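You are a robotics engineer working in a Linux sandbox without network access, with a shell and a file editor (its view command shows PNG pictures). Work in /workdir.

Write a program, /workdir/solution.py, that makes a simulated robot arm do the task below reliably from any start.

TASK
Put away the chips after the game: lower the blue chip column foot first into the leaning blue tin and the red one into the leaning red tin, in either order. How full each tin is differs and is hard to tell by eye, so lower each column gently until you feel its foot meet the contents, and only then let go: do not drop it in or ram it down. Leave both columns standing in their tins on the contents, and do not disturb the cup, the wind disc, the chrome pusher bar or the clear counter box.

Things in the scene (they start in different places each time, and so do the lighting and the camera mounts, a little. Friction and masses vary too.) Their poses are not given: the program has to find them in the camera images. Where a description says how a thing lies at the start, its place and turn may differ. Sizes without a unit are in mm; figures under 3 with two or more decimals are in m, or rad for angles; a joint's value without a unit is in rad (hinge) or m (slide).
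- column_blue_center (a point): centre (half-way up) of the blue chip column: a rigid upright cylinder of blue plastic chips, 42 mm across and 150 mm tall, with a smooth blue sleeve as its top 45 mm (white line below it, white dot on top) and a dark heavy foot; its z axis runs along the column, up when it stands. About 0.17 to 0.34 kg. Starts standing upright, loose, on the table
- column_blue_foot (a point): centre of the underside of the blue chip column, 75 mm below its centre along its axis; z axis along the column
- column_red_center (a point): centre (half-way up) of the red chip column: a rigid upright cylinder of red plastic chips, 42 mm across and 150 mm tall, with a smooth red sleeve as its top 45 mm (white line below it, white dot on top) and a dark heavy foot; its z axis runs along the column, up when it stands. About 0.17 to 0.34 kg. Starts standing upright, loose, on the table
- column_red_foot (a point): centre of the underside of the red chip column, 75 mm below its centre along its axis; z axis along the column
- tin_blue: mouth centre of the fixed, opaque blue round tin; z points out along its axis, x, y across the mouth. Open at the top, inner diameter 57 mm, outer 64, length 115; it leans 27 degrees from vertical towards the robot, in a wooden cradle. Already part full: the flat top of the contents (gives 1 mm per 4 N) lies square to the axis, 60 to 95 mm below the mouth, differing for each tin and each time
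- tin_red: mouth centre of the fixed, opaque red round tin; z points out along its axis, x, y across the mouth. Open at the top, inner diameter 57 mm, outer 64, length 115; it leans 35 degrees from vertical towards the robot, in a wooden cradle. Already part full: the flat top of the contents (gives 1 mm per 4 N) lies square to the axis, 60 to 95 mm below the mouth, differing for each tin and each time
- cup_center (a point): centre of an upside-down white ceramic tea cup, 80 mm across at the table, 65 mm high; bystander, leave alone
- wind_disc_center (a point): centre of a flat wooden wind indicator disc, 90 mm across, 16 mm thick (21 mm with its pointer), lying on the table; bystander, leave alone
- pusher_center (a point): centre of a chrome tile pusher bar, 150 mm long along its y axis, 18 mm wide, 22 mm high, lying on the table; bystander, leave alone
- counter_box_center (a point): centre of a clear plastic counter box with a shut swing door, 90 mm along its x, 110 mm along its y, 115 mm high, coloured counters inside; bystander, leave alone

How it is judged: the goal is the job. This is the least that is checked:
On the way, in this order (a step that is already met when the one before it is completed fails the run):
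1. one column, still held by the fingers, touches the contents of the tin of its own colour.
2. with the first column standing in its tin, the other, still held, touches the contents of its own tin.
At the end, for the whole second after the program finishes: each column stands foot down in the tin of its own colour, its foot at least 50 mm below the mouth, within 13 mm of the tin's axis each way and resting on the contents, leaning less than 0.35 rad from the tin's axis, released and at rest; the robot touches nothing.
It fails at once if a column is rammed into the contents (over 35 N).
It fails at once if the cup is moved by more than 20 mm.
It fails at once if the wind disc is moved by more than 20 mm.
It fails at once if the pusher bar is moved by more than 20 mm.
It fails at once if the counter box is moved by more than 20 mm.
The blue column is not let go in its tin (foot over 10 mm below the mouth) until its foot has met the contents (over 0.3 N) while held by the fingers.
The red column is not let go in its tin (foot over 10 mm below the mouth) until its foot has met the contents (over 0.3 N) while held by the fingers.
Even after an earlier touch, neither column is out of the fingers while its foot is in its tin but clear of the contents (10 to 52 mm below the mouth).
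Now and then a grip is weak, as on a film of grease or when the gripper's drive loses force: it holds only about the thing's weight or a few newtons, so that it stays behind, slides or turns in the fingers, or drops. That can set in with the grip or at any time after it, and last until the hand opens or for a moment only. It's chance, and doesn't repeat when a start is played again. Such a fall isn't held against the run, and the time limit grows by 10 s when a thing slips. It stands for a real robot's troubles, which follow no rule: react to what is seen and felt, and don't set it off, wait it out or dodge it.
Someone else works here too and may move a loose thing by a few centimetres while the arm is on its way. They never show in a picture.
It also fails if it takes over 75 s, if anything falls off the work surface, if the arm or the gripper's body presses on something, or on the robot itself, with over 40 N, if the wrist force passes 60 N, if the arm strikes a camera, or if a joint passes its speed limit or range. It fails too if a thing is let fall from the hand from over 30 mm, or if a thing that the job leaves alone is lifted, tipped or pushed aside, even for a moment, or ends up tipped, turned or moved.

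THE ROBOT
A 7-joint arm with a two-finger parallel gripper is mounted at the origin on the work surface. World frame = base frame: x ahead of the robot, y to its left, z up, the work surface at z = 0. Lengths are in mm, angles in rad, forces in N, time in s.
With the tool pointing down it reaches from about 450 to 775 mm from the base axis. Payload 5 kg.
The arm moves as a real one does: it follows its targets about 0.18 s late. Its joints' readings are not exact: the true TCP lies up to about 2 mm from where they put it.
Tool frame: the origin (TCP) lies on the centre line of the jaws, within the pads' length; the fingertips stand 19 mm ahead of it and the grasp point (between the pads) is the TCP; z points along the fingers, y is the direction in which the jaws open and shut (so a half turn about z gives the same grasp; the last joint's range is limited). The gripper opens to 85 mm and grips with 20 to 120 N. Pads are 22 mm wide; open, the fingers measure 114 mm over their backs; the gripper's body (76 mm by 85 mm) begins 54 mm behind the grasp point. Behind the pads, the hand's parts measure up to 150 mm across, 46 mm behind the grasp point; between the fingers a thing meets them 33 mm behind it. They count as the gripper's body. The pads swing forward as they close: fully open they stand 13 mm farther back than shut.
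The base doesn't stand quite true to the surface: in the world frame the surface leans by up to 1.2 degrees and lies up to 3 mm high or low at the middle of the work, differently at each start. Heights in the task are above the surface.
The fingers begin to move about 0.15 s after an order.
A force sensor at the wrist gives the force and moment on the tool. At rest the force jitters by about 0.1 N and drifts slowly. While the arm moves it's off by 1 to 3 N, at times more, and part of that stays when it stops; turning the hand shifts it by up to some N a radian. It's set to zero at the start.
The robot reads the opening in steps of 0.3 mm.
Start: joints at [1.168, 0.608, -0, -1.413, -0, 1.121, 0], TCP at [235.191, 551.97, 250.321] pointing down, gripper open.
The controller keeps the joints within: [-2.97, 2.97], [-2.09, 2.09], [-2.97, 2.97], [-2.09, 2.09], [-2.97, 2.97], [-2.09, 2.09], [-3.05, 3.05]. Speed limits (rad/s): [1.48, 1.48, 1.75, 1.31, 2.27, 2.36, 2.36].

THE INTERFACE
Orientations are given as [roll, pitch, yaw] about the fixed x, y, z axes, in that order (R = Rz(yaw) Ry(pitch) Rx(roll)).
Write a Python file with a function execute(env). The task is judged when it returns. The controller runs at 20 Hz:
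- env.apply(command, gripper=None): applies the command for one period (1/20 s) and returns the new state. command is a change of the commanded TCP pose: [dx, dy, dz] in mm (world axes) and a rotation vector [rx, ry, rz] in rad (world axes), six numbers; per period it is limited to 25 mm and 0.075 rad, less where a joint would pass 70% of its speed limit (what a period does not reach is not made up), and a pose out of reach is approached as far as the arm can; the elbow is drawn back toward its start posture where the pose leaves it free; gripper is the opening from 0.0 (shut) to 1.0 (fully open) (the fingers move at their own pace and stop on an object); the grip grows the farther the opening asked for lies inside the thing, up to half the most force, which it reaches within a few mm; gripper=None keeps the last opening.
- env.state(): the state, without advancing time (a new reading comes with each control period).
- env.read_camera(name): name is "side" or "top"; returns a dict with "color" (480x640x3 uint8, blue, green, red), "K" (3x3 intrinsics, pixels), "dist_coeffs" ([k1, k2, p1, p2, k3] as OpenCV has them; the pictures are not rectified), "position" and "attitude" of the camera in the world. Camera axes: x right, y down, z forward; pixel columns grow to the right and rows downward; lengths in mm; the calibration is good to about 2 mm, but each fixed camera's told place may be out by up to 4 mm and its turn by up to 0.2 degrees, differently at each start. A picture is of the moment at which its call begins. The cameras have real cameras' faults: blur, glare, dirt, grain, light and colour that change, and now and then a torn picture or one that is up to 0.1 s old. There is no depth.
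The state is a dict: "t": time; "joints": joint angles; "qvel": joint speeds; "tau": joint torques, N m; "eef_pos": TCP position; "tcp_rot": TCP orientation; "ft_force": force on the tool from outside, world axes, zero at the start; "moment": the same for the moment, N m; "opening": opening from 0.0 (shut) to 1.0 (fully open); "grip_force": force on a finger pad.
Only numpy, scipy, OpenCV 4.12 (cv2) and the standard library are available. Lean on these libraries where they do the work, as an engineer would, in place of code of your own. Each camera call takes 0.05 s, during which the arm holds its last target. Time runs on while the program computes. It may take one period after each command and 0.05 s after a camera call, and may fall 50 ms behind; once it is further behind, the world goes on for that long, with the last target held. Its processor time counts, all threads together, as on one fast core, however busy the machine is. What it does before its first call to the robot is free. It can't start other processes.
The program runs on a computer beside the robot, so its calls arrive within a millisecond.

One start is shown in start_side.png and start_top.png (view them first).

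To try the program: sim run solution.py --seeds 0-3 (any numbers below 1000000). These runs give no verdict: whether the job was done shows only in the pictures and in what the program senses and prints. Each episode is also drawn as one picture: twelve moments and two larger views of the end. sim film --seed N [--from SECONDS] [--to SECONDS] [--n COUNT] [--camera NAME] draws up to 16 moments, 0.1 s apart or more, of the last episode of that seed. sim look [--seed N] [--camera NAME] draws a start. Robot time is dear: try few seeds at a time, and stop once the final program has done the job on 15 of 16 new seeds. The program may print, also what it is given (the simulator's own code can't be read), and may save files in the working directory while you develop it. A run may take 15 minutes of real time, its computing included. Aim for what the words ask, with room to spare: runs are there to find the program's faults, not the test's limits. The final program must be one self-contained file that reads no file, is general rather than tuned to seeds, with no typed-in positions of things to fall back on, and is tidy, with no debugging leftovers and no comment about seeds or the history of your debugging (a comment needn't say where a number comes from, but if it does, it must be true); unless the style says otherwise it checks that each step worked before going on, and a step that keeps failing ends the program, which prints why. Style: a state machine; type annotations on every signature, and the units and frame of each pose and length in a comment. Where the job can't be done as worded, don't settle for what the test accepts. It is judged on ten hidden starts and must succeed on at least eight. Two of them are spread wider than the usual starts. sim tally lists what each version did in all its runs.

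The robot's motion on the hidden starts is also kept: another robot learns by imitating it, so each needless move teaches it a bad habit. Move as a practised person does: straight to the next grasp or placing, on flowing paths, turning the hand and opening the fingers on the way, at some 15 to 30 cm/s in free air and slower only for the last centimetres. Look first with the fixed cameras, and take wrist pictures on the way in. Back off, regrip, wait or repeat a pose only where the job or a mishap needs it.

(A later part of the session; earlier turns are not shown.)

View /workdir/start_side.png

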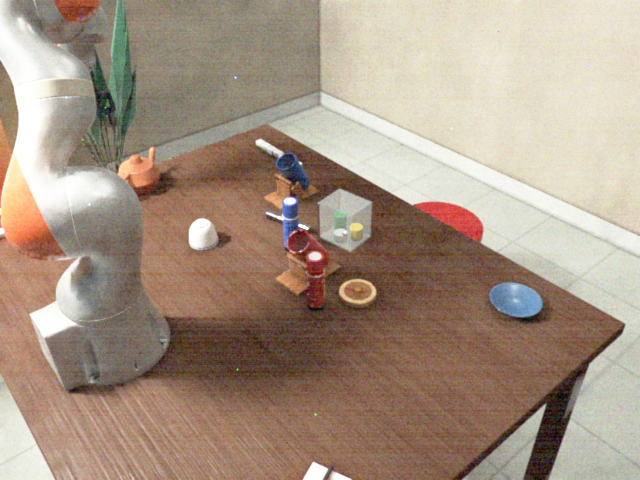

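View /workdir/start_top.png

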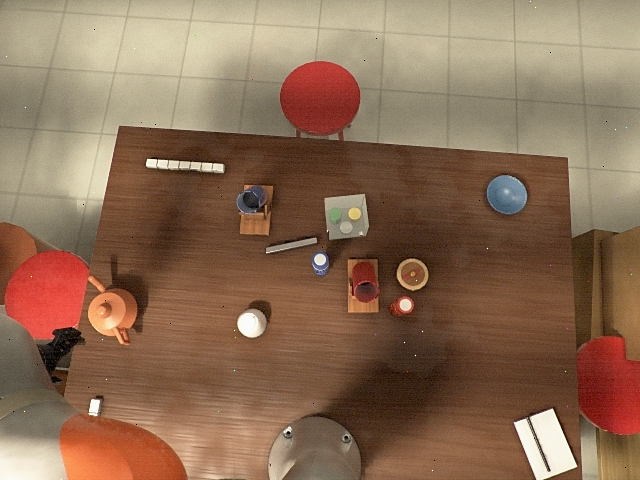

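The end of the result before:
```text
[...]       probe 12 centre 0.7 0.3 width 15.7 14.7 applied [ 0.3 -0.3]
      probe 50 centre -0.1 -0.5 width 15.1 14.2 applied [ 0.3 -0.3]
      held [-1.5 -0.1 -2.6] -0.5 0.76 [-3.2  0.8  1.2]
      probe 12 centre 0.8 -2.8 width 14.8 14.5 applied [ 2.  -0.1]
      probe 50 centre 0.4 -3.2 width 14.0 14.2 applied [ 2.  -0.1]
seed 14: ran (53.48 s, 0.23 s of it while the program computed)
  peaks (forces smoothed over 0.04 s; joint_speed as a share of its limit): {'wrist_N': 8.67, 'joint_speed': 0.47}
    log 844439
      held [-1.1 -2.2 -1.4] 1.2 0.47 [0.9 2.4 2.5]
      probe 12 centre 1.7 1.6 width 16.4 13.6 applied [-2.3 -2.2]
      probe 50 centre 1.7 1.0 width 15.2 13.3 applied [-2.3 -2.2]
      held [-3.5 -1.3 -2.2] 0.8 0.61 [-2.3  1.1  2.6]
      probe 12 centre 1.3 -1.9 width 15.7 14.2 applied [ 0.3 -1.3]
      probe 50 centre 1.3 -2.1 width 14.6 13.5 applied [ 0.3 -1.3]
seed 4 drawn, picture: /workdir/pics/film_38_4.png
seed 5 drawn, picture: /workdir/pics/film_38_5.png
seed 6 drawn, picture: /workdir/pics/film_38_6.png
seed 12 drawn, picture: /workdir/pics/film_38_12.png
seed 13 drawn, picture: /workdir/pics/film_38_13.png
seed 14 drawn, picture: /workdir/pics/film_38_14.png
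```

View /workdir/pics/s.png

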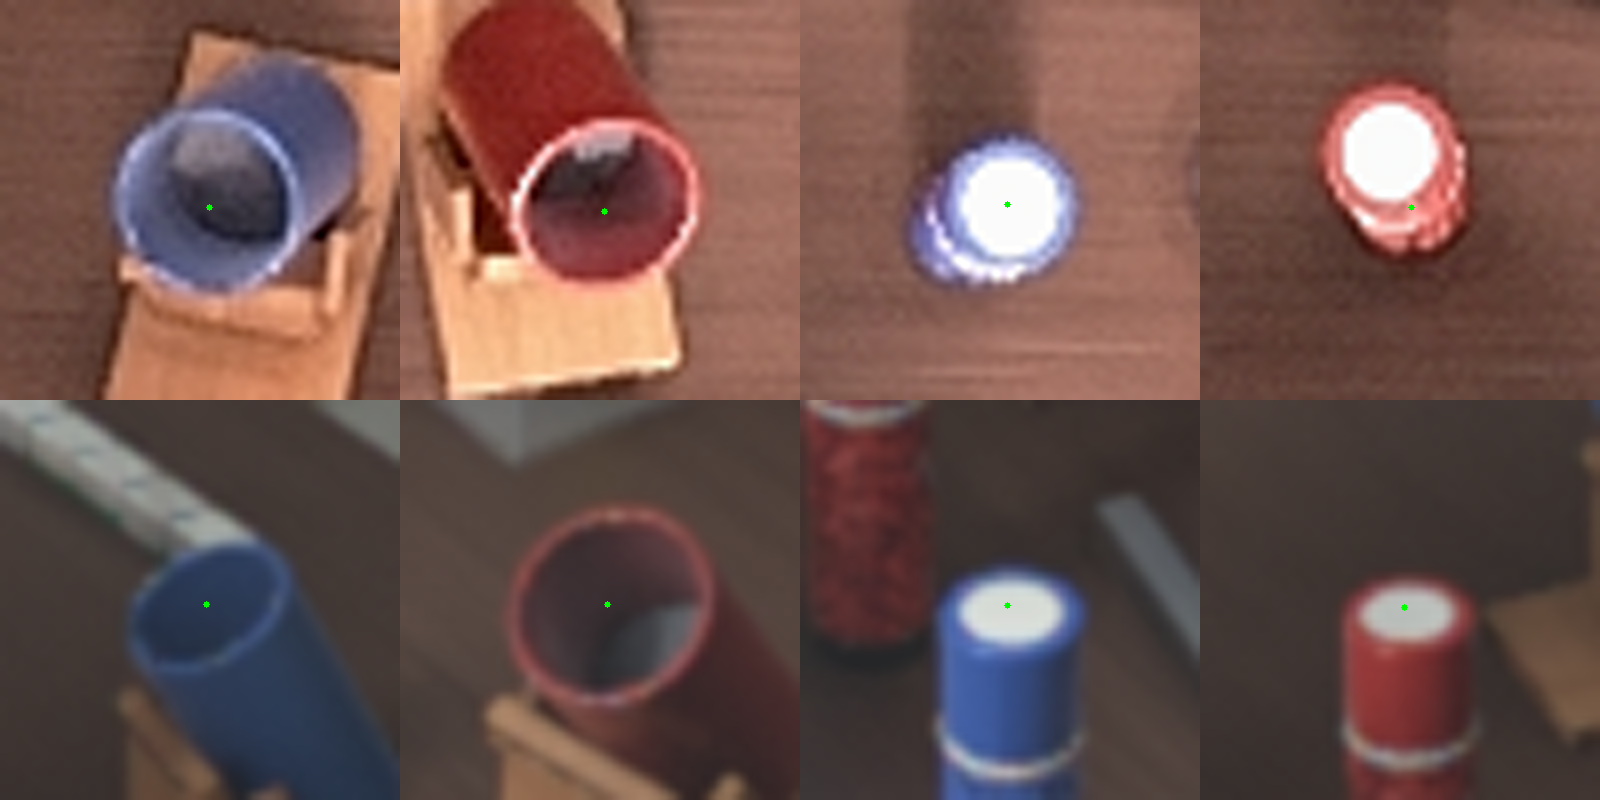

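```bash
cd /workdir; cp solution.py old.py; cat > edit1.py <<'XX'
s=open('old.py').read()
def between(a,b): return s[s.index(a):s.index(b)]
def rep(a,b):
    global s
    assert s.count(a)==1,a
    s=s.replace(a,b)

rep(between('# The motion (mm','def unit('),'''# The motion (mm/s, rad/s, mm).
TRAVEL_SPEED, LIFT_SPEED, NEAR_SPEED, CAREFUL_SPEED, TURN_SPEED = 270.0, 200.0, 100.0, 45.0, 1.1
ENTRY_SPEED, BORE_SPEED, FEEL_SPEED = 75.0, 60.0, 18.0
# Down the tin's axis: depth of the foot below the mouth (mm) and the speed on the way there.
DESCENT = ((-8.0, ENTRY_SPEED), (5.0, FEEL_SPEED), (50.0, BORE_SPEED), (112.0, FEEL_SPEED))
GRASP_DEPTH = 21.0  # TCP below the column's top, along its axis
LOWEST_TCP = 27.0  # above the surface
STAND_OFF, LEAST_STAND_OFF = 70.0, 45.0  # TCP back from the grasp, along the fingers
CARRY_HEIGHT = 155.0  # of the column's lowest point: well over the tallest bystander
ENTRY_GAP = 50.0  # the foot outside the mouth where it joins the tin's axis
SHALLOWEST_CONTENTS = 50.0  # a touch less deep than this isn't the contents

# What is felt (N, mm) and seen.
TOUCH_FORCE, BUMP_FORCE, FIRM_GRIP = 4.0, 14.0, 25.0
HELD_GAP = (35.0, 48.0)  # the opening with a column between the pads
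SEEN = 0.35  # the least match that counts as a sighting


''')

rep(between('def column_model','def tin_model'),'''def white_line(detail: int, weight: float) -> list[Feature]:
    line = arc(COLUMN_RADIUS, LINE_DEPTH, -70, 70, 2 * detail)
    return [Feature(line, "white", 0, side, weight) for side in (1.8, -1.8)]


def column_model(colour: str, detail: int, shown: float = COLUMN_LENGTH) -> list[Feature]:
    """Outline (first), white dot and white line of the upper `shown` mm of a column seen from above."""
    end = min(shown, COLUMN_LENGTH - FOOT_HEIGHT)
    outline = [flanks(COLUMN_RADIUS, 5.0, end - 7.0, 6 * detail), arc(COLUMN_RADIUS, 0.0, 90, 270, 2 * detail)]
    if shown == COLUMN_LENGTH:
        outline.append(arc(COLUMN_RADIUS, end, -90, 90, 2 * detail))
    dot = arc(DOT_RADIUS, 0.0, 0, 360, 4 * detail)
    return [Feature(np.vstack(outline), colour, 1, -1, 1.0), Feature(dot, "white", 1, -1, 0.6)] + white_line(detail, 0.15)


def held_model(colour: str, detail: int) -> list[Feature]:
    """What shows of a column below the fingers."""
    end = COLUMN_LENGTH - FOOT_HEIGHT
    outline = np.r_[flanks(COLUMN_RADIUS, 55.0, end - 7.0, 6 * detail), arc(COLUMN_RADIUS, end, -90, 90, 3 * detail)]
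    return [Feature(outline, colour, 1, -1, 1.0)] + white_line(detail, 0.2)


def fallen_model(colour: str, detail: int) -> list[Feature]:
    """A column whose ends may face any way; the white line tells its top from its foot."""
    return [Feature(flanks(COLUMN_RADIUS, 5.0, COLUMN_LENGTH - 15.0, 6 * detail), colour, 1, -1, 1.0)] + white_line(detail, 0.25)


''')
rep('''        self.image = image
''','''        self.hidden: Array | None = None
''')
rep('''    def sample(self''','''    def hide(self, things: Array, target: Array) -> None:
        """Leave out of all matches what is covered by spheres (x, y, z, radius in mm) in front of a target (mm)."""
        self.hidden = np.zeros(self.maps["light"].shape, np.float32)
        depths = (things[:, :3] - self.position) @ self.rotation[:, 2]
        sight = (target - self.position) * ([1, 1, 0] if self.rotation[2, 2] > -0.8 else [0, 0, 1])
        in_front = (things[:, :3] - target) @ sight < 0
        for pixel, radius in zip(self.project(things[in_front, :3]), (self.K[0, 0] * things[:, 3] / depths)[in_front]):
            cv2.circle(self.hidden, (round(pixel[0]), round(pixel[1])), round(radius), 1.0, cv2.FILLED)

    def in_view(self, column: Cylinder) -> float:
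        """The share of a column's length that isn't hidden."""
        pixels = self.project(column_spheres(column)[None, :, :3]).astype(np.float32)
        return 1.0 - float(cv2.remap(self.hidden, pixels, None, cv2.INTER_NEAREST).mean())

    def sample(self''')
rep('''            score += feature.weight''','''            if self.hidden is not None:
                contrast *= 1.0 - cv2.remap(self.hidden, pixels, None, cv2.INTER_NEAREST)
            score += feature.weight''')
rep('''    first = [climb(lambda x: one(i, x[:, :2], x[:, 2]), np.zeros(3), [6, 6, 0.12], 6)[0] for i in range(2)]
''','''    grid = np.mgrid[-24:25:3.0, -24:25:3.0].reshape(2, -1).T
    starts = [np.r_[grid[np.argmax(one(i, grid, np.zeros(len(grid))))], 0.0] for i in range(2)]
    first = [climb(lambda x: one(i, x[:, :2], x[:, 2]), starts[i], [3, 3, 0.12], 6)[0] for i in range(2)]
''')
rep(between('def track_standing','def track_held'),'''def fit_standing(pictures: list[Picture], scene: Scene, colour: str, near: Array) -> tuple[Cylinder, float]:
    """The standing column within some 70 mm of a point (mm), and its match."""
    def score(model: list[Feature], xy: Array, coarse: bool = False) -> Array:
        tops = np.c_[xy, scene.height(xy) + COLUMN_LENGTH]
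        return np.mean([p.match(model, tops, scene.normal(), coarse) for p in pictures], 0)

    grid = near[:2] + np.mgrid[-70:71:5, -70:71:5].reshape(2, -1).T
    start = grid[np.argmax(score(column_model(colour, 1), grid, True))]
    model = column_model(colour, 3)
    xy, quality = climb(lambda x: score(model, x), start, [4, 4], 5, 48)
    own_colour = float(score(model[:1], xy[None])[0])  # a white dot alone may be the other column's
    return Cylinder(np.r_[xy, scene.height(xy) + COLUMN_LENGTH], scene.normal()), min(quality, 4.0 * own_colour)


def fit_in_tin(pictures: list[Picture], tin: Cylinder, colour: str) -> tuple[Cylinder, float]:
    """The column standing in its tin, lying against the lower rim, and its match."""
    uphill, level, _ = frames_along(tin.axis, np.zeros(1))[0].T
    play = TIN_BORE - COLUMN_RADIUS

    def columns(x: Array) -> tuple[Array, Array]:
        """x: the foot's depth, its offset uphill, and the column's sideways offset (mm)."""
        feet = tin.top - x[:, :1] * tin.axis + np.clip(x[:, 1:2], -play - 2, play + 2) * uphill
        axes = unit(tin.top - play * uphill - feet)
        return feet + COLUMN_LENGTH * axes + np.clip(x[:, 2:], -play, play) * level, axes

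    model = column_model(colour, 2, shown=55.0)
    grid = np.mgrid[54:103:4.0, -8:9:2.0, -6:7:3.0].reshape(3, -1).T
    start = grid[np.argmax(sum(p.match(model, *columns(grid), coarse=True) for p in pictures))]
    x, quality = climb(lambda x: np.mean([p.match(model, *columns(x)) for p in pictures], 0), start, [3, 2, 2], 5, 48)
    tops, axes = columns(x[None])
    return Cylinder(tops[0], axes[0]), quality


def fit_fallen(pictures: list[Picture], scene: Scene, colour: str) -> tuple[Cylinder, float]:
    """The column lying anywhere on the table, one end perhaps propped up, and its match."""
    def columns(x: Array) -> tuple[Array, Array]:
        """x: the centre's x, y and its rise off the surface (mm), the axis's heading and slope (rad)."""
        axes = np.c_[np.cos(x[:, 3]) * np.cos(x[:, 4]), np.sin(x[:, 3]) * np.cos(x[:, 4]), np.sin(x[:, 4])]
        z = scene.height(x) + COLUMN_RADIUS + np.abs(x[:, 2]) + np.abs(axes[:, 2]) * COLUMN_LENGTH / 2
        return np.c_[x[:, :2], z] + axes * COLUMN_LENGTH / 2, axes

    def score(model: list[Feature], x: Array, coarse: bool = False) -> Array:
        fit = np.mean([p.match(model, *columns(x), coarse) for p in pictures], 0)
        return fit - 0.002 * np.abs(x[:, 2]) - 0.1 * np.abs(x[:, 4])

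    places = np.mgrid[200:950:7.0, -650:650:7.0].reshape(2, -1).T
    centres = np.c_[places, scene.height(places) + COLUMN_RADIUS]
    tint = 0.0
    for picture in pictures:
        pixels = picture.project(centres)[None].astype(np.float32)
        spots = cv2.blur(picture.maps[colour], (7, 7)) - cv2.blur(picture.maps[colour], (35, 35))
        tint = tint + cv2.remap(spots * (1.0 - picture.hidden), pixels, None, cv2.INTER_LINEAR)[0]
    headings = np.radians(np.arange(0.0, 360.0, 10.0))
    grid = np.array([[*place, 0.0, heading, 0.0] for place in places[np.argsort(-tint)[:200]] for heading in headings])
    start = grid[np.argmax(score(fallen_model(colour, 1), grid, True))]
    model = fallen_model(colour, 3)
    fits = []
    for flip in (0.0, np.pi):
        slid = start + [0, 0, 0, flip, 0] + np.outer(np.arange(-24.0, 25.0, 2.0), [np.cos(start[3]), np.sin(start[3]), 0, 0, 0])
        fits.append(climb(lambda x: score(model, x), slid[np.argmax(score(model, slid))], [4, 4, 6, 0.06, 0.15], 12, 160))
    x, quality = max(fits, key=lambda fit: fit[1])
    tops, axes = columns(x[None])
    return Cylinder(tops[0], axes[0]), quality


def find_bystanders(top: Picture, scene: Scene, known: Array) -> Array:
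    """Spheres (x, y, z, radius in mm) over whatever is paler than the table in the top picture, apart
    from the known spheres. Broad patches (the cup, the box) count as tall, narrow ones as low."""
    cell = 6.0
    grid = np.stack(np.meshgrid(np.arange(200.0, 950.0, cell), np.arange(-650.0, 650.0, cell), [30.0], indexing="ij"), -1)[:, :, 0]
    pixels = top.project(grid).astype(np.float32)
    top.hide(known, np.array([0.0, 0.0, -1000.0]))
    white = top.sample("white", pixels, False)
    table = cv2.medianBlur(np.clip(white * 140, 0, 255).astype(np.uint8), 51) / 140
    pale = (white - table > 0.1) & (cv2.remap(top.hidden, pixels, None, cv2.INTER_NEAREST) == 0)
    pale = cv2.morphologyEx(pale.astype(np.uint8), cv2.MORPH_OPEN, np.ones((2, 2)))
    broad = cv2.morphologyEx(pale, cv2.MORPH_OPEN, np.ones((7, 7)))
    found = []
    for mask, heights in ((pale, [12.0]), (broad, [40.0, 70.0, 103.0])):
        places = grid[::2, ::2][mask[::2, ::2] > 0]
        found += [np.c_[places[:, :2], scene.height(places) + h, np.full(len(places), 10.0)] for h in heights]
    return np.vstack(found)


''')
s=s.replace('def track_held','def fit_held').replace('column_model(colour, 1, True)','held_model(colour, 1)').replace('column_model(colour, 3, True)','held_model(colour, 3)')

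rep('''def joint_margin''','''def tcp_poses(q: Array) -> tuple[Array, Array]:
    """TCP positions (mm) and rotation matrices for a batch of joints (rad) from joint_angles."""
    upper = Rotation.from_euler("ZY", q[:, :2])
    fore = Rotation.from_euler("ZY", np.c_[q[:, 0], q[:, 1] - q[:, 3]])
    tool = fore * Rotation.from_euler("ZYZ", q[:, 4:] + [0.0, 0.0, np.pi])
    return SHOULDER_HEIGHT * UP + UPPER_ARM * upper.apply(UP) + FOREARM * fore.apply(UP) + WRIST_TO_TCP * tool.apply(UP), tool.as_matrix()


def joint_margin''')
rep('''        self.jaws = FULL_OPENING  # mm asked for
''','''        self.jaws = FULL_OPENING  # mm asked for
        self.idle_periods = 0
''')
rep('''    @property
    def wrench''','''    @property
    def holding(self) -> bool:
        return HELD_GAP[0] < self.gap < HELD_GAP[1]

    @property
    def bumped(self) -> bool:
        return bool(np.linalg.norm(self.state["ft_force"]) > BUMP_FORCE)

    @property
    def wrench''')
rep(between('    def shift(self','    def _advance_lead'),'''    def nudge(self, shift: Array) -> None:
        """Move the rest of the route (mm)."""
        self.route = deque((pose.moved(shift), speed) for pose, speed in self.route)
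        self.lead = self.lead.moved(shift)

''')
rep('''        self._advance_lead()
        shift''','''        self.idle_periods = 0 if self.busy else self.idle_periods + 1
        if self.idle_periods % 16 == 15 and not self.bumped:
            self.sent = self.pose  # make up for any command that the controller cut short
        self._advance_lead()
        shift''')
rep('''        self.trail.extend([at] * self.BLEND_PERIODS)
''','''        self.trail.extend([at] * self.BLEND_PERIODS)
        self.idle_periods = 0
''')
rep('''            self.step()


# ---------------------------------------------------------------- planning''','''            self.step()

    def arrived(self, within: float) -> bool:
        """Whether the TCP is within so many mm of the route's end, or has stopped getting nearer."""
        return not self.busy and (np.linalg.norm(self.pose.p - self.lead.p) < within or self.idle_periods > 30)

    def go(self, route: list[Waypoint]) -> None:
        """Follow a route to its end, or to a bump that is new."""
        self.follow(route)
        was_free = False
        while not self.arrived(1.0):
            self.step()
            if was_free and self.bumped:
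                self.halt(self.pose)
                return
            was_free = not self.bumped


# ---------------------------------------------------------------- planning''')
s=s[:s.index('# ---------------------------------------------------------------- planning')]+open('tail.txt').read()
open('solution.py','w').write(s)
XX
cat > tail.txt <<'XX'
# ---------------------------------------------------------------- planning

# Spheres round the open hand and the wrist, tool frame: x, y, z, radius (mm).
HAND = np.array([[0, y * side, z, r] for side in (1, -1) for y, z, r in ((46, -4, 14), (48, -24, 16), (54, -46, 21))]
                + [[0, 0, -88, 50], [0, 0, -150, 52], [0, 0, -215, 65], [0, 0, -280, 80]], float)


def spheres(thing: Cylinder, depths: Array, radius: float) -> Array:
    """Rows of x, y, z, radius (mm) along a cylinder's axis."""
    return np.c_[thing.top - depths[:, None] * thing.axis, np.full(len(depths), radius)]


def column_spheres(column: Cylinder) -> Array:
    return spheres(column, np.linspace(12.0, COLUMN_LENGTH - 12.0, 7), 24.0)


def tin_spheres(tin: Cylinder) -> Array:
    return spheres(tin, np.linspace(18.0, 100.0, 4), 36.0)


def cradle_spheres(tin: Cylinder) -> Array:
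    """The cradle's upright, which stands under the mouth."""
    level = unit(np.cross(tin.axis, UP))
    return np.array([[*(tin.top - drop * UP + side * level), 22.0] for drop in (55.0, 85.0, 115.0) for side in (-25.0, 0.0, 25.0)])


def clearance(p: Array, R: Array, body: Array, things: Array) -> Array:
    """Least gap (mm) between the body's spheres (tool frame) and the things' at each TCP pose."""
    centres = p[:, None] + body[:, :3] @ np.swapaxes(R, 1, 2)
    squares = np.sum(centres ** 2, -1)[..., None] + np.sum(things[:, :3] ** 2, -1) - 2 * centres @ things[:, :3].T
    return np.min(np.sqrt(np.maximum(squares, 0.0)) - body[:, 3, None] - things[:, 3], (1, 2))


def upright(column: Cylinder) -> bool:
    return bool(column.axis[2] > 0.98)


def frames_along(axis: Array, rolls: Array) -> Array:
    """Frames with z along the axis; at roll 0 (rad) x points uphill, or ahead if the axis is upright."""
    level = unit(np.cross(axis, UP if axis[2] <= 0.98 else [1.0, 0.0, 0.0]))
    return np.c_[np.cross(level, axis), level, axis] @ turn(rolls[:, None] * UP)


def hand_poses(target: Cylinder, held: Cylinder, rolls: Array) -> tuple[Array, Array]:
    """TCP poses that put a held column (tool frame) at a target, for each roll (rad) about its axis."""
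    jaw = unit(np.cross(np.cross(held.axis, [0.0, -1.0, 0.0]), held.axis))
    R = frames_along(target.axis, rolls) @ np.array([np.cross(jaw, held.axis), jaw, held.axis])
    return target.top - R @ held.top, R


def pitched_hold(pitch: float) -> Cylinder:
    """A column in the tool frame, gripped by its sleeve with the fingers at an angle (rad) to it."""
    axis = np.array([-np.sin(pitch), 0.0, -np.cos(pitch)])
    return Cylinder(GRASP_DEPTH * axis, axis)


def in_tin(tin: Cylinder, depth: float) -> Cylinder:
    """A column on the tin's axis, its foot depth mm below the mouth."""
    return Cylinder(tin.at(depth - COLUMN_LENGTH), tin.axis)


def pose_cost(p: Array, R: Array, things: Array) -> Array:
    """0 for TCP poses with room to spare; BLOCKED_COST where the hand touches or a joint is at its limit."""
    def shortfall(value: Array, wanted: float) -> Array:
        return np.maximum(1.0 - value / wanted, 0.0) ** 2

    return BLOCKED_COST * (shortfall(clearance(p, R, HAND, things), 20.0) + shortfall(joint_margin(joint_angles(p, R)), 0.15))


def plan_insertion(tin: Cylinder, held: Cylinder, things: Array) -> tuple[Pose, float]:
    """The TCP pose with the held column's foot in the mouth, and its cost."""
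    rolls = np.radians([0.0, 20.0, -20.0, 40.0, -40.0])
    p, R = hand_poses(in_tin(tin, 0.0), held, rolls)
    depths = np.array([-ENTRY_GAP, 0.0, 50.0, 95.0])
    along = (p - depths[:, None, None] * tin.axis).reshape(-1, 3)
    cost = pose_cost(along, np.tile(R, (len(depths), 1, 1)), things).reshape(len(depths), -1).max(0) + np.abs(rolls)
    best = int(np.argmin(cost))
    return Pose(p[best], R[best]), float(cost[best])


def plan_grasp(scene: Scene, colour: str, keep: Pose | None = None) -> tuple[Pose, float]:
    """The TCP pose to grip a column at, and its cost. The fingers are pitched so that the arm can follow
    the tin's axis later, and turned clear of the neighbours, but needlessly little from a pose to keep."""
    column, plans = scene.columns[colour], []
    others = scene.obstacles(but_column=colour, but_tin=colour)
    things = others if scene.depth(colour, column) > 0 else scene.obstacles(but_column=colour)
    rolls = np.radians(np.arange(-120.0, 121.0, 5.0) if upright(column) else np.arange(-15.0, 16.0, 5.0))
    least_pitch = max(np.radians(15.0), np.radians(52.0) - np.arcsin(column.axis[2]))  # the hand stays off the table
    for pitch in least_pitch + np.radians([0.0, 7.0, 14.0, 21.0] + ([] if upright(column) else [30.0, 40.0])):
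        held = pitched_hold(pitch)
        insertion, cost = plan_insertion(scene.tins[colour], held, others)
        p, R = hand_poses(column, held, rolls)
        p[:, 2] = np.maximum(p[:, 2], scene.height(p) + LOWEST_TCP)
        costs = cost + pitch + np.maximum(pose_cost(p, R, things), pose_cost(p - STAND_OFF * R[..., 2], R, things))
        costs += Rotation.from_matrix(R @ insertion.R.T).magnitude() if upright(column) else 2.0 * np.abs(rolls)
        if keep is not None:
            costs += 2.0 * Rotation.from_matrix(R @ keep.R.T).magnitude()
        best = int(np.argmin(costs))
        plans.append((Pose(p[best], R[best]), float(costs[best])))
    return min(plans, key=lambda plan: plan[1])


def first_colour(scene: Scene, start: Array) -> str:
    """The column to begin with, for the shorter way from a start (mm) and the roomier grasps."""
    def cost(first: str, second: str) -> float:
        stops = [start] + [things[colour].top for colour in (first, second) for things in (scene.columns, scene.tins)]
        later = replace(scene, columns={**scene.columns, first: in_tin(scene.tins[first], 60.0)})
        return np.linalg.norm(np.diff(stops, axis=0), axis=1).sum() / 400.0 + plan_grasp(scene, first)[1] + plan_grasp(later, second)[1]

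    return min((COLOURS, COLOURS[::-1]), key=lambda order: cost(*order))[0]


def leg(start: Pose, end: Pose) -> tuple[Array, Array]:
    """TCP poses along the straight way between two poses, or along the joints' way if that is out of range."""
    share = np.linspace(0.0, 1.0, 17)[:, None]
    p, R = start.p + share * (end.p - start.p), turn(share * rotvec_between(start.R, end.R)) @ start.R
    q = joint_angles(p, R)
    if joint_margin(q[1:-1]).min() > 0.03 and np.abs(np.diff(q, axis=0)).max() < 0.5:
        return p, R
    return tcp_poses(q[0] + share * (q[-1] - q[0]))


def cross_over(start: Pose, end: Pose, body: Array, things: Array) -> list[Waypoint]:
    """The way between two poses, raised no more than the body (tool frame) needs to clear the things."""
    for height in min(start.p[2], end.p[2]) + np.arange(0.0, 151.0, 15.0):
        p, R = leg(*(pose.moved(max(height - pose.p[2], 0.0) * UP) for pose in (start, end)))
        if clearance(p, R, body, things).min() > 15.0:
            break
    return [(Pose(p[i], R[i]), TRAVEL_SPEED if i else LIFT_SPEED) for i in range(len(p))] + [(end, LIFT_SPEED)]


# ---------------------------------------------------------------- the job

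class State(Enum):
    SURVEY = auto()  # find everything
    REACH = auto()  # to the column, watching whether it's moved
    GRIP = auto()
    CARRY = auto()  # to the tin's mouth, checking the hold on the way
    LOWER = auto()  # down the tin until the contents are felt
    RELEASE = auto()  # let go, draw back and see that the column stands in its tin
    DONE = auto()
    # After a mishap:
    BACK_OUT = auto()  # the foot met the rim
    INSPECT = auto()  # the column may have slipped in the fingers
    SET_DOWN = auto()  # stand it on the table for a new grip
    RELOCATE = auto()  # the column is out of the hand or not where it should be


MOST_VISITS = {State.REACH: 12, State.GRIP: 5, State.BACK_OUT: 5, State.INSPECT: 8, State.SET_DOWN: 3, State.RELOCATE: 6}  # per column


class GiveUp(Exception):
    """A step keeps failing."""


class Job:
    """The state machine: each state is the method of its name and returns the next state."""

    scene: Scene
    colour: str  # of the column being put away
    held: Cylinder  # that column, tool frame
    mouth: Pose  # of the TCP with the column's foot in the tin's mouth

    def __init__(self, env: Any) -> None:
        self.env, self.arm = env, Arm(env)
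        self.grasp: Pose | None = None
        self.placed: list[str] = []
        self.visits: Counter[State] = Counter()
        self.slips = 0  # seen during the present grip
        self.blockage = np.zeros(6)  # the wrench (N, N mm) with which the foot was stopped

    def run(self) -> None:
        state = State.SURVEY
        while state is not State.DONE:
            self.visits[state] += 1
            if self.visits[state] > MOST_VISITS.get(state, np.inf):
                raise GiveUp(f"{state.name} keeps recurring for the {self.colour} column")
            state = getattr(self, state.name.lower())()

    # -- helpers

    @property
    def tin(self) -> Cylinder:
        return self.scene.tins[self.colour]

    @property
    def column(self) -> Cylinder:
        """Where the column was last seen out of the hand."""
        return self.scene.columns[self.colour]

    def report(self, text: str) -> None:
        print(f"{self.arm.time:5.1f} s  {self.colour}: {text}")

    def picture(self, camera: str) -> Picture:
        return Picture([self.env.read_camera(camera)], self.scene.corrections[camera])

    def hand_spheres(self) -> Array:
        hand = self.arm.pose
        return np.c_[hand.p + HAND[:, :3] @ hand.R.T, HAND[:, 3]]

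    def side_view(self, target: Array, but_tin: str | None = None) -> Picture:
        """A side picture without the parts where the hand or a known thing is in front of a target (mm)."""
        picture = self.picture("side")
        picture.hide(np.r_[self.hand_spheres(), self.scene.obstacles(self.colour, but_tin, bystanders=False)], target)
        return picture

    def depth(self, hand: Pose) -> float:
        """How far (mm) the held column's foot is past the mouth, along the tin's axis."""
        return float((self.tin.top - hand.carry(self.held).at(COLUMN_LENGTH)) @ self.tin.axis)

    def descent(self, beyond: float) -> list[Waypoint]:
        return [(self.mouth.moved(-depth * self.tin.axis), speed) for depth, speed in DESCENT if depth > beyond]

    def foot_height(self, hand: Pose) -> float:
        """Of the held column's lowest point above the surface (mm)."""
        column = hand.carry(self.held)
        ends = np.array([column.top, column.at(COLUMN_LENGTH)])
        return float(np.min(ends[:, 2] - self.scene.height(ends)) - COLUMN_RADIUS * np.linalg.norm(column.axis[:2]))

    def carry_to(self, goal: Pose) -> list[Waypoint]:
        """Straight up to the carrying height, then over the things to a goal."""
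        lifted = self.arm.lead.moved(max(CARRY_HEIGHT - self.foot_height(self.arm.lead), 0.0) * UP)
        return cross_over(lifted, goal, np.r_[HAND, column_spheres(self.held)], self.scene.obstacles(but_column=self.colour))

    def look_at_hold(self) -> tuple[Cylinder | None, float, float]:
        """The column in the tool frame (None if unseen), and how far it has slid out (mm) and swung (rad)."""
        held, quality = fit_held(self.picture("side"), self.colour, self.arm.pose, self.held)
        if quality < SEEN:
            return None, 0.0, 0.0
        slide = self.held.top @ self.held.axis - held.top @ held.axis
        return held, float(slide), float(np.linalg.norm(np.cross(held.axis, self.held.axis)))

    def lost(self) -> State:
        self.report("the column is out of the fingers")
        self.arm.halt(self.arm.sent)
        return State.RELOCATE

    # -- states

    def survey(self) -> State:
        for _ in range(3):
            shots = [[self.env.read_camera(camera) for camera in CAMERAS] for _ in range(3)]
            scene = find_scene([Picture(list(series), np.zeros(6)) for series in zip(*shots)])
            if scene is not None:
                self.scene, self.colour = scene, first_colour(scene, self.arm.pose.p)
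                return State.REACH
        raise GiveUp("the cameras don't show both columns and both tins")

    def reach(self) -> State:
        arm, scene, standing = self.arm, self.scene, upright(self.column)
        grasp, cost = plan_grasp(scene, self.colour, self.grasp)
        if cost > 4 * BLOCKED_COST:
            raise GiveUp(f"there is no way to grip the {self.colour} column where it is")
        self.grasp, back = grasp, -grasp.R[:, 2]
        stand_off = float((arm.lead.p - grasp.p) @ back)
        if np.linalg.norm(arm.lead.p - grasp.p) < STAND_OFF + 20.0:
            stand_off = max(stand_off, LEAST_STAND_OFF)
            clear = arm.lead.moved((stand_off - (arm.lead.p - grasp.p) @ back) * back)
            route = [(clear, NEAR_SPEED), (grasp.moved(stand_off * back), NEAR_SPEED)]
        else:
            above = grasp.moved(STAND_OFF * back)
            high = above.moved(max(CARRY_HEIGHT - above.p[2], 0.0) * UP)
            route = cross_over(arm.lead, high, HAND, scene.obstacles()) + [(above, NEAR_SPEED)]
        arm.jaws = FULL_OPENING
        arm.follow(route + [(grasp, NEAR_SPEED if standing else CAREFUL_SPEED)])

        next_look, last_look_due, misses = arm.time + 0.2, True, 0
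        while not arm.arrived(4.0):
            arm.step()
            if arm.bumped:
                self.report("the hand met something on its way")
                arm.halt(arm.pose.moved(8.0 * back))
                return State.RELOCATE
            distance = np.linalg.norm(arm.pose.p - grasp.p)
            if not (standing and last_look_due) or distance > 230.0 or (arm.time < next_look and distance > 58.0):
                continue
            next_look, last_look_due = arm.time + 0.4, distance > 58.0 or len(arm.route) > 1
            picture = self.side_view(self.column.top)
            column, quality = fit_standing([picture], scene, self.colour, self.column.top)
            moved = np.linalg.norm(column.top - self.column.top)
            if quality < SEEN:
                misses += picture.in_view(self.column) > 0.6
                if misses > 1:
                    self.report("the column no longer stands where it did")
                    return State.RELOCATE
            elif moved > 4.0:
                self.report(f"the column has moved by {moved:.0f} mm")
                scene.columns[self.colour] = column
                if distance < STAND_OFF and moved > 12.0:
                    arm.halt(arm.pose)
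                return State.REACH
        return State.GRIP

    def grip(self) -> State:
        arm = self.arm
        arm.jaws = 0.0
        arm.step()
        if upright(self.column):  # a last look, before the fingers start to move
            column, quality = fit_standing([self.side_view(self.column.top)], self.scene, self.colour, self.column.top)
            if quality > SEEN and abs((column.top - self.column.top) @ arm.pose.R[:, 0]) > 8.0:
                self.report("the column isn't between the pads")
                self.scene.columns[self.colour] = column
                return State.REACH
        deadline = arm.time + 1.2
        while arm.state["grip_force"] < FIRM_GRIP and arm.gap > HELD_GAP[0] and arm.time < deadline:
            arm.step()
        if not arm.holding:
            return self.lost()
        if arm.state["grip_force"] < FIRM_GRIP:
            self.report("the grip is weak")
            self.let_go()
            return State.GRIP
        self.held, self.slips = arm.pose.relative(self.column), 0
        self.held = Cylinder(self.held.top * [1, 0, 1], unit(self.held.axis * [1, 0, 1]))  # the pads centre it
        if self.scene.depth(self.colour, self.column) > 0:  # it fell in: raise it a little, to set it down by feel
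            self.mouth = arm.lead.moved(self.depth(arm.lead) * self.tin.axis)
            arm.go([(arm.lead.moved(7.0 * self.tin.axis), CAREFUL_SPEED)])
            arm.follow(self.descent(SHALLOWEST_CONTENTS))
            return State.LOWER
        return State.CARRY

    def carry(self) -> State:
        arm, axis = self.arm, self.tin.axis
        self.mouth, _ = plan_insertion(self.tin, self.held, self.scene.obstacles(but_column=self.colour, but_tin=self.colour))
        entry = self.mouth.moved(ENTRY_GAP * axis)
        if np.linalg.norm(arm.lead.p - entry.p) < 40.0 and np.linalg.norm(rotvec_between(arm.lead.R, entry.R)) < 0.15:
            arm.follow([(self.mouth.moved(22.0 * axis), ENTRY_SPEED)] + self.descent(-ENTRY_GAP))
            return State.LOWER
        arm.follow(self.carry_to(entry) + self.descent(-ENTRY_GAP))

        lifting = self.foot_height(arm.pose) < 40.0
        while np.linalg.norm(arm.pose.p - self.mouth.p) > 34.0:
            arm.step()
            if not arm.holding:
                return self.lost()
            if arm.bumped or len(arm.route) < len(DESCENT) - 1:
                self.report("the way to the tin is blocked")
                arm.halt(arm.pose.moved(6.0 * unit(arm.wrench[:3])))
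                return State.INSPECT
            if lifting and self.foot_height(arm.pose) > 60.0:
                lifting = False
                # A picture that is late looks like a slide, so a slip must show twice.
                if arm.state["grip_force"] < FIRM_GRIP or all(self.has_slipped() for _ in range(2)):
                    arm.halt(arm.sent)
                    return State.INSPECT

        held, slide, swing = self.look_at_hold()
        if held is None or abs(slide) > 10.0 or swing > 0.07:
            arm.halt(arm.pose)
            return State.INSPECT
        shift = arm.pose.carry(self.held).at(COLUMN_LENGTH) - arm.pose.carry(held).at(COLUMN_LENGTH)
        self.held, self.mouth = held, self.mouth.moved(shift)
        arm.nudge(shift)
        return State.LOWER

    def has_slipped(self) -> bool:
        _, slide, swing = self.look_at_hold()
        return slide > 12.0 or swing > 0.2

    def lower(self) -> State:
        arm, axis = self.arm, self.tin.axis
        recent = deque([arm.wrench], 14)
        free = arm.wrench  # the reading with nothing touched
        while arm.busy:
            arm.step()
            if not arm.holding:
                return self.lost()
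            depth = self.depth(arm.pose)
            before = np.median(list(recent)[:8], 0)  # follows the sensor's drift, but not a touch
            recent.append(arm.wrench)
            if depth < -6.0:
                free = before
            sideways = np.cross(np.cross(axis, (arm.wrench - free)[:3]), axis)
            pressure = np.linalg.norm(sideways)
            if (arm.wrench - before)[:3] @ axis > TOUCH_FORCE or pressure > BUMP_FORCE:
                if depth < SHALLOWEST_CONTENTS or pressure > BUMP_FORCE:
                    self.blockage = arm.wrench - before
                    return State.BACK_OUT
                if self.rests_on_contents(before):
                    return self.check_before_release(depth)
                arm.follow(self.descent(SHALLOWEST_CONTENTS))
            elif depth > 0.0 and pressure > 3.0:  # give way to the tin's wall
                shift = sideways / pressure * min(0.08 * (pressure - 3.0), 0.4)
                self.mouth = self.mouth.moved(shift)
                arm.nudge(shift)
        self.report("no contents were felt")
        self.blockage = np.zeros(6)
        return State.BACK_OUT

    def rests_on_contents(self, before: Array) -> bool:
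        """Stop, and feel whether the push along the axis lasts."""
        self.arm.halt(self.arm.pose)
        self.arm.wait(0.2)
        return bool((self.arm.wrench - before)[:3] @ self.tin.axis > TOUCH_FORCE / 2)

    def check_before_release(self, depth: float) -> State:
        held, _, swing = self.look_at_hold()
        if held is not None and swing > 0.35:
            self.report("the column has swung out of the tin's line")
            self.blockage = np.zeros(6)
            return State.BACK_OUT
        self.report(f"the foot met the contents {depth:.0f} mm below the mouth")
        self.scene.columns[self.colour] = in_tin(self.tin, depth)
        return State.RELEASE

    def let_go(self) -> None:
        self.arm.jaws = FULL_OPENING
        deadline = self.arm.time + 1.5
        while self.arm.gap < 58.0:
            self.arm.step()
            if self.arm.time > deadline:
                raise GiveUp("the fingers don't open")

    def release(self) -> State:
        arm = self.arm
        self.let_go()
        arm.follow([(arm.lead.moved(-STAND_OFF * arm.lead.R[:, 2]), LIFT_SPEED)])
        while arm.route:
            arm.step()
        for _ in range(4):
            column, quality = fit_in_tin([self.side_view(self.column.top, self.colour)], self.tin, self.colour)
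            if quality > SEEN:
                break
            arm.wait(0.2)
        else:
            self.report("the column isn't to be seen in its tin")
            return State.RELOCATE
        self.report("the column stands in its tin")
        self.scene.columns[self.colour] = column
        self.placed.append(self.colour)
        if len(self.placed) == len(COLOURS):
            arm.go([])
            return State.DONE
        self.colour = next(colour for colour in COLOURS if colour not in self.placed)
        self.grasp, self.visits = None, Counter()
        return State.REACH

    def back_out(self) -> State:
        """Draw the foot out, and shift the aim away from the side on which it was stopped."""
        arm, axis, hand = self.arm, self.tin.axis, self.arm.pose
        depth, wrench = self.depth(hand), self.blockage
        arm.halt(hand.moved(3.0 * axis))
        arm.step()
        if wrench.any():
            self.report(f"the foot was stopped {depth:.0f} mm below the mouth")
            wrench = wrench + arm.wrench - self.unloaded
            sensor = hand.p - SENSOR_TO_TCP * hand.R[:, 2]
            moment = wrench[3:] - np.cross(hand.carry(self.held).at(COLUMN_LENGTH) - sensor, wrench[:3])  # about the foot
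            away = -np.cross(axis, moment) / COLUMN_RADIUS + np.cross(np.cross(axis, wrench[:3]), axis)
            self.scene.tins[self.colour] = Cylinder(self.tin.top + 5.5 * unit(away), axis)
        arm.go([(hand.moved((depth + 28.0) * axis), ENTRY_SPEED)])
        return State.INSPECT

    def inspect(self) -> State:
        """Look at the hold with the arm at rest: go on with it as it is now, or set the column down."""
        arm = self.arm
        arm.go([])
        if not arm.holding:
            return self.lost()
        held, slide, swing = self.look_at_hold()
        if held is not None:
            self.held = held
        if abs(slide) > 5.0 or swing > 0.07:
            self.report(f"the column has slid by {slide:.0f} mm and swung by {np.degrees(swing):.0f} degrees")
            self.slips += 1
        _, cost = plan_insertion(self.tin, self.held, self.scene.obstacles(but_column=self.colour, but_tin=self.colour))
        secure = arm.state["grip_force"] > FIRM_GRIP and self.held.top @ self.held.axis > 8.0 and self.slips < 2
        return State.CARRY if secure and (self.slips == 0 or (swing < 0.25 and cost < BLOCKED_COST / 2)) else State.SET_DOWN

    def set_down(self) -> State:
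        """Stand the column where it was picked up."""
        arm, normal = self.arm, self.scene.normal()
        self.report("setting the column down for a new grip")
        spot = self.column.at(COLUMN_LENGTH / 2)
        standing = Cylinder(np.r_[spot[:2], self.scene.height(spot)] + COLUMN_LENGTH * normal, normal)

        def standing_pose() -> Pose:
            p, R = hand_poses(standing, self.held, np.radians(np.arange(-180.0, 180.0, 5.0)))
            cost = pose_cost(p, R, self.scene.obstacles(but_column=self.colour)) + Rotation.from_matrix(R @ arm.lead.R.T).magnitude()
            return Pose(p[np.argmin(cost)], R[np.argmin(cost)])

        goal = standing_pose()
        over_spot = np.linalg.norm((arm.lead.p - goal.p)[:2]) < 25.0
        arm.go(([] if over_spot else self.carry_to(goal.moved(CARRY_HEIGHT * UP))) + [(goal.moved(35.0 * UP), LIFT_SPEED)])
        if not arm.holding:
            return self.lost()
        self.held = self.look_at_hold()[0] or self.held
        goal, before = standing_pose(), arm.wrench
        arm.follow([(goal.moved(9.0 * UP), ENTRY_SPEED), (goal.moved(-10.0 * UP), FEEL_SPEED)])
        while arm.busy and (arm.wrench - before)[2] < TOUCH_FORCE:
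            arm.step()
        arm.halt(arm.pose)
        self.let_go()
        self.scene.columns[self.colour] = standing
        return State.RELOCATE

    def relocate(self) -> State:
        """Find the column: from where the hand is if it stands or is in its tin, else with the arm aside."""
        arm, scene = self.arm, self.scene
        arm.jaws, self.grasp = FULL_OPENING, None
        self.let_go()
        arm.go([(arm.lead.moved(-25.0 * arm.lead.R[:, 2]), NEAR_SPEED)])
        column = self.wait_for_rest(self.find_from_side)
        if column is None:
            place = arm.lead.p
            bearing = max(np.arctan2(place[1], place[0]) + 0.55, 0.7)
            aside = Pose(np.array([560.0 * np.cos(bearing), 560.0 * np.sin(bearing), 290.0]), np.diag([1.0, -1.0, -1.0]))
            raised = arm.lead.moved(max(CARRY_HEIGHT + 40.0 - place[2], 0.0) * UP)
            arm.go(cross_over(raised, aside, HAND, scene.obstacles(but_column=self.colour)))
            column = self.wait_for_rest(self.find_anywhere)
        if column is None:
            raise GiveUp(f"the {self.colour} column can't be found at rest")
        scene.columns[self.colour] = column
        self.report("found the column " + ("in its tin" if scene.depth(self.colour, column) > 0 else "standing" if upright(column) else "fallen"))
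        return State.REACH

    def wait_for_rest(self, find: Callable[[], Cylinder | None]) -> Cylinder | None:
        """The column once two looks agree; None after two looks running without it."""
        last, deadline = find(), self.arm.time + 12.0
        while self.arm.time < deadline:
            self.arm.wait(0.2)
            column = find()
            if column is None and last is None:
                break
            if column and last and np.linalg.norm(column.top - last.top) < 3.5:
                return column
            last = column
        return None

    def find_from_side(self) -> Cylinder | None:
        fits = [fit_in_tin([self.side_view(self.tin.at(-60.0), self.colour)], self.tin, self.colour),
                fit_standing([self.side_view(self.column.top)], self.scene, self.colour, self.column.top)]
        column, quality = max(fits, key=lambda fit: fit[1])
        return column if quality > 2 * SEEN else None

    def find_anywhere(self) -> Cylinder | None:
        scene, pictures = self.scene, [self.picture(camera) for camera in CAMERAS]
        fits = [fit_in_tin(pictures, self.tin, self.colour)]
        known = np.r_[self.hand_spheres(), scene.obstacles(but_column=self.colour, bystanders=False)]
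        for picture in pictures:
            picture.hide(known, 2 * self.tin.top - picture.position)
        fallen, quality = fit_fallen(pictures, scene, self.colour)
        fits.append((fallen, 1.3 * quality))  # its model has fewer features to score with
        fits.append(fit_standing(pictures, scene, self.colour, fallen.at(COLUMN_LENGTH / 2)))
        column, quality = max(fits, key=lambda fit: fit[1])
        if quality < SEEN:
            return None
        scene.bystanders = find_bystanders(pictures[0], scene, np.r_[known, column_spheres(column)] + [0, 0, 0, 6.0])
        return column


def execute(env: Any) -> None:
    try:
        Job(env).run()
    except GiveUp as reason:
        print(f"Stopped: {reason}.")
XX
python3 edit1.py; python3 - <<'E'
s=open('solution.py').read()
def rep(a,b):
    global s
    assert s.count(a)==1,a
    s=s.replace(a,b)
rep('import deque','import Counter, deque'); rep('dataclass, field','dataclass, field, replace')
rep('FULL_OPENING = 85.0','FULL_OPENING = 85.0\nSENSOR_TO_TCP = 165.0  # the wrist sensor\'s origin behind the TCP')
rep('# Spheres round the open','BLOCKED_COST = 6.0  # on the scale of a radian of turning\n# Spheres round the open')
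rep('    placed: set[str] = field(default_factory=set)\n','    bystanders: Array = field(default_factory=lambda: np.zeros((0, 4)))  # spheres, sought only after a fall\n')
rep('''        return unit(np.r_[-self.surface[1:], 1.0])
''','''        return unit(np.r_[-self.surface[1:], 1.0])

    def depth(self, colour: str, column: Cylinder) -> float:
        """How far (mm) a column's foot is inside the tin of this colour; 0 if it's outside."""
        tin = self.tins[colour]
        offset = tin.top - column.at(COLUMN_LENGTH)
        return max(float(offset @ tin.axis), 0.0) if np.linalg.norm(np.cross(offset, tin.axis)) < TIN_BORE else 0.0

    def obstacles(self, but_column: str | None = None, but_tin: str | None = None, bystanders: bool = True) -> Array:
        """Spheres (x, y, z, radius in mm) round the known things."""
        parts = [column_spheres(column) for colour, column in self.columns.items() if colour != but_column]
        parts += [shape(tin) for colour, tin in self.tins.items() if colour != but_tin for shape in (tin_spheres, cradle_spheres)]
        return np.vstack(parts + ([self.bystanders] if bystanders else []))
''')
rep('''            wrench = wrench + arm.wrench - self.unloaded
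''','')
rep('''        arm.halt(hand.moved(3.0 * axis))
        arm.step()
''','''        arm.halt(hand.moved(3.0 * axis))
''')
open('solution.py','w').write(s)
E
cat > t5.py <<'E'
import solution as S, old as O, pickle,numpy as np,sys
from scipy.spatial.transform import Rotation as Ro
np.set_printoptions(precision=1,suppress=True,linewidth=200)
truth={78379:[(-.3,1.5),(-1.1,1.5)],23128:[(6.6,0),(-.7,-1.3)],139787:[(-.7,0),(-1.9,-.6)],2963:[(-2.4,-.9),(-.2,-5.7)],125108:[(.7,.3),(.8,-2.8)],844439:[(1.7,1.6),(1.3,-1.9)]}
def run(M,k):
    log,pics=pickle.load(open(f'data/r{k:03d}.pkl','rb'))
    sc=M.find_scene([M.Picture([c for n,s,c in pics[:6] if n==kk],np.zeros(6)) for kk in M.CAMERAS])
    pose=lambda s:M.Pose(s['eef_pos'],Ro.from_euler('xyz',s['tcp_rot']).as_matrix())
    g=[s for (c,_,s),(_,_,s0) in zip(log[1:],log) if s['grip_force']>40>=s0['grip_force']]
    out=[]
    for s in g:
        h=pose(s); col=min(M.COLOURS,key=lambda c:np.linalg.norm(sc.columns[c].top-h.p))
        pk=[p for p in pics if p[1]['t']<s['t']][-1]; P=M.Picture([pk[2]],sc.corrections['side'])
        c,q=M.track_standing([P],sc,col) if M is O else M.fit_standing([P],sc,col,sc.columns[col].top)
        mv=c.top-sc.columns[col].top
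        if np.linalg.norm(mv)>6: sc.columns[col]=c
        held=h.relative(sc.columns[col]);held.top[1]=0
        pk=[p for p in pics if p[1]['t']>s['t']][1];h=pose(pk[1])
        h2,q=(M.track_held if M is O else M.fit_held)(M.Picture([pk[2]],sc.corrections['side']),col,h,held)
        t=sc.tins[col];fr=M.frames_along(t.axis,np.zeros(1))[0]
        out.append(((t.top-h.carry(h2).at(150))@fr,(t.top-h.carry(held).at(150))@fr,q,mv))
    return out
old={k:run(O,k) for k in truth}
def ev(v=True):
  E=[]
  for k,tr in truth.items():
    for o,n,t in zip(old[k],run(S,k),tr):
        st=o[0][:2]+t;E.append(np.r_[n[0][:2]-st,n[1][:2]-st,n[0][2]-n[1][2]])
        if v:print(k,'old',-np.array(t),'new',E[-1][:2],'nolook',E[-1][2:],round(n[2],2),n[3])
  print(np.mean(E,0),np.std(E,0))
if __name__=='__main__':ev()
E
OMP_NUM_THREADS=1 python3 t5.py
```

```text
78379 old [ 0.3 -1.5] new [ 1.  -1.4] nolook [-3.7 -1.2 -5.1] 0.69 [ 0.1  0.4 -0. ]
78379 old [ 1.1 -1.5] new [ 0.8 -1.6] nolook [-3.5 -0.9 -3.4] 0.78 [-0.2  0.   0. ]
23128 old [-6.6 -0. ] new [-5.8  0.3] nolook [-5.8  0.1  0.5] 0.66 [-0.4 -0.2 -0. ]
23128 old [0.7 1.3] new [0.8 1.3] nolook [ 0.6  1.7 -3.3] 0.84 [-0.1 -0.3 -0. ]
139787 old [ 0.7 -0. ] new [-0.  -0.3] nolook [-2.6  0.3 -3.4] 0.76 [ 1.   1.1 -0. ]
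139787 old [1.9 0.6] new [2.  0.7] nolook [-2.8  1.6 -1.5] 0.77 [-0.2 -0.8  0. ]
2963 old [2.4 0.9] new [2.6 0.8] nolook [  1.8   1.7 -11.4] 0.61 [-0.8  0.3 -0. ]
2963 old [0.2 5.7] new [0.5 5.4] nolook [ 1.1  5.6 -5. ] 0.72 [-0.1  0.1 -0. ]
125108 old [-0.7 -0.3] new [-0.6 -0.3] nolook [-0.7 -0.1 -2.3] 0.77 [-18.1 -26.5  -0.1]
125108 old [-0.8  2.8] new [1.5 1.9] nolook [75.6  5.6 -2.2] 0.36 [-69.5 -22.   -0.1]
844439 old [-1.7 -1.6] new [-1.5 -1.6] nolook [ 0.7  0.6 -1.7] 0.48 [-0.7  0.3 -0. ]
844439 old [-1.3  1.9] new [-1.1  2. ] nolook [-1.5  3.3 -3.2] 0.64 [-0.5  0.4 -0. ]
[ 0.   0.6  4.9  1.5 -3.5] [ 2.1  1.9 21.4  2.2  2.8]
```

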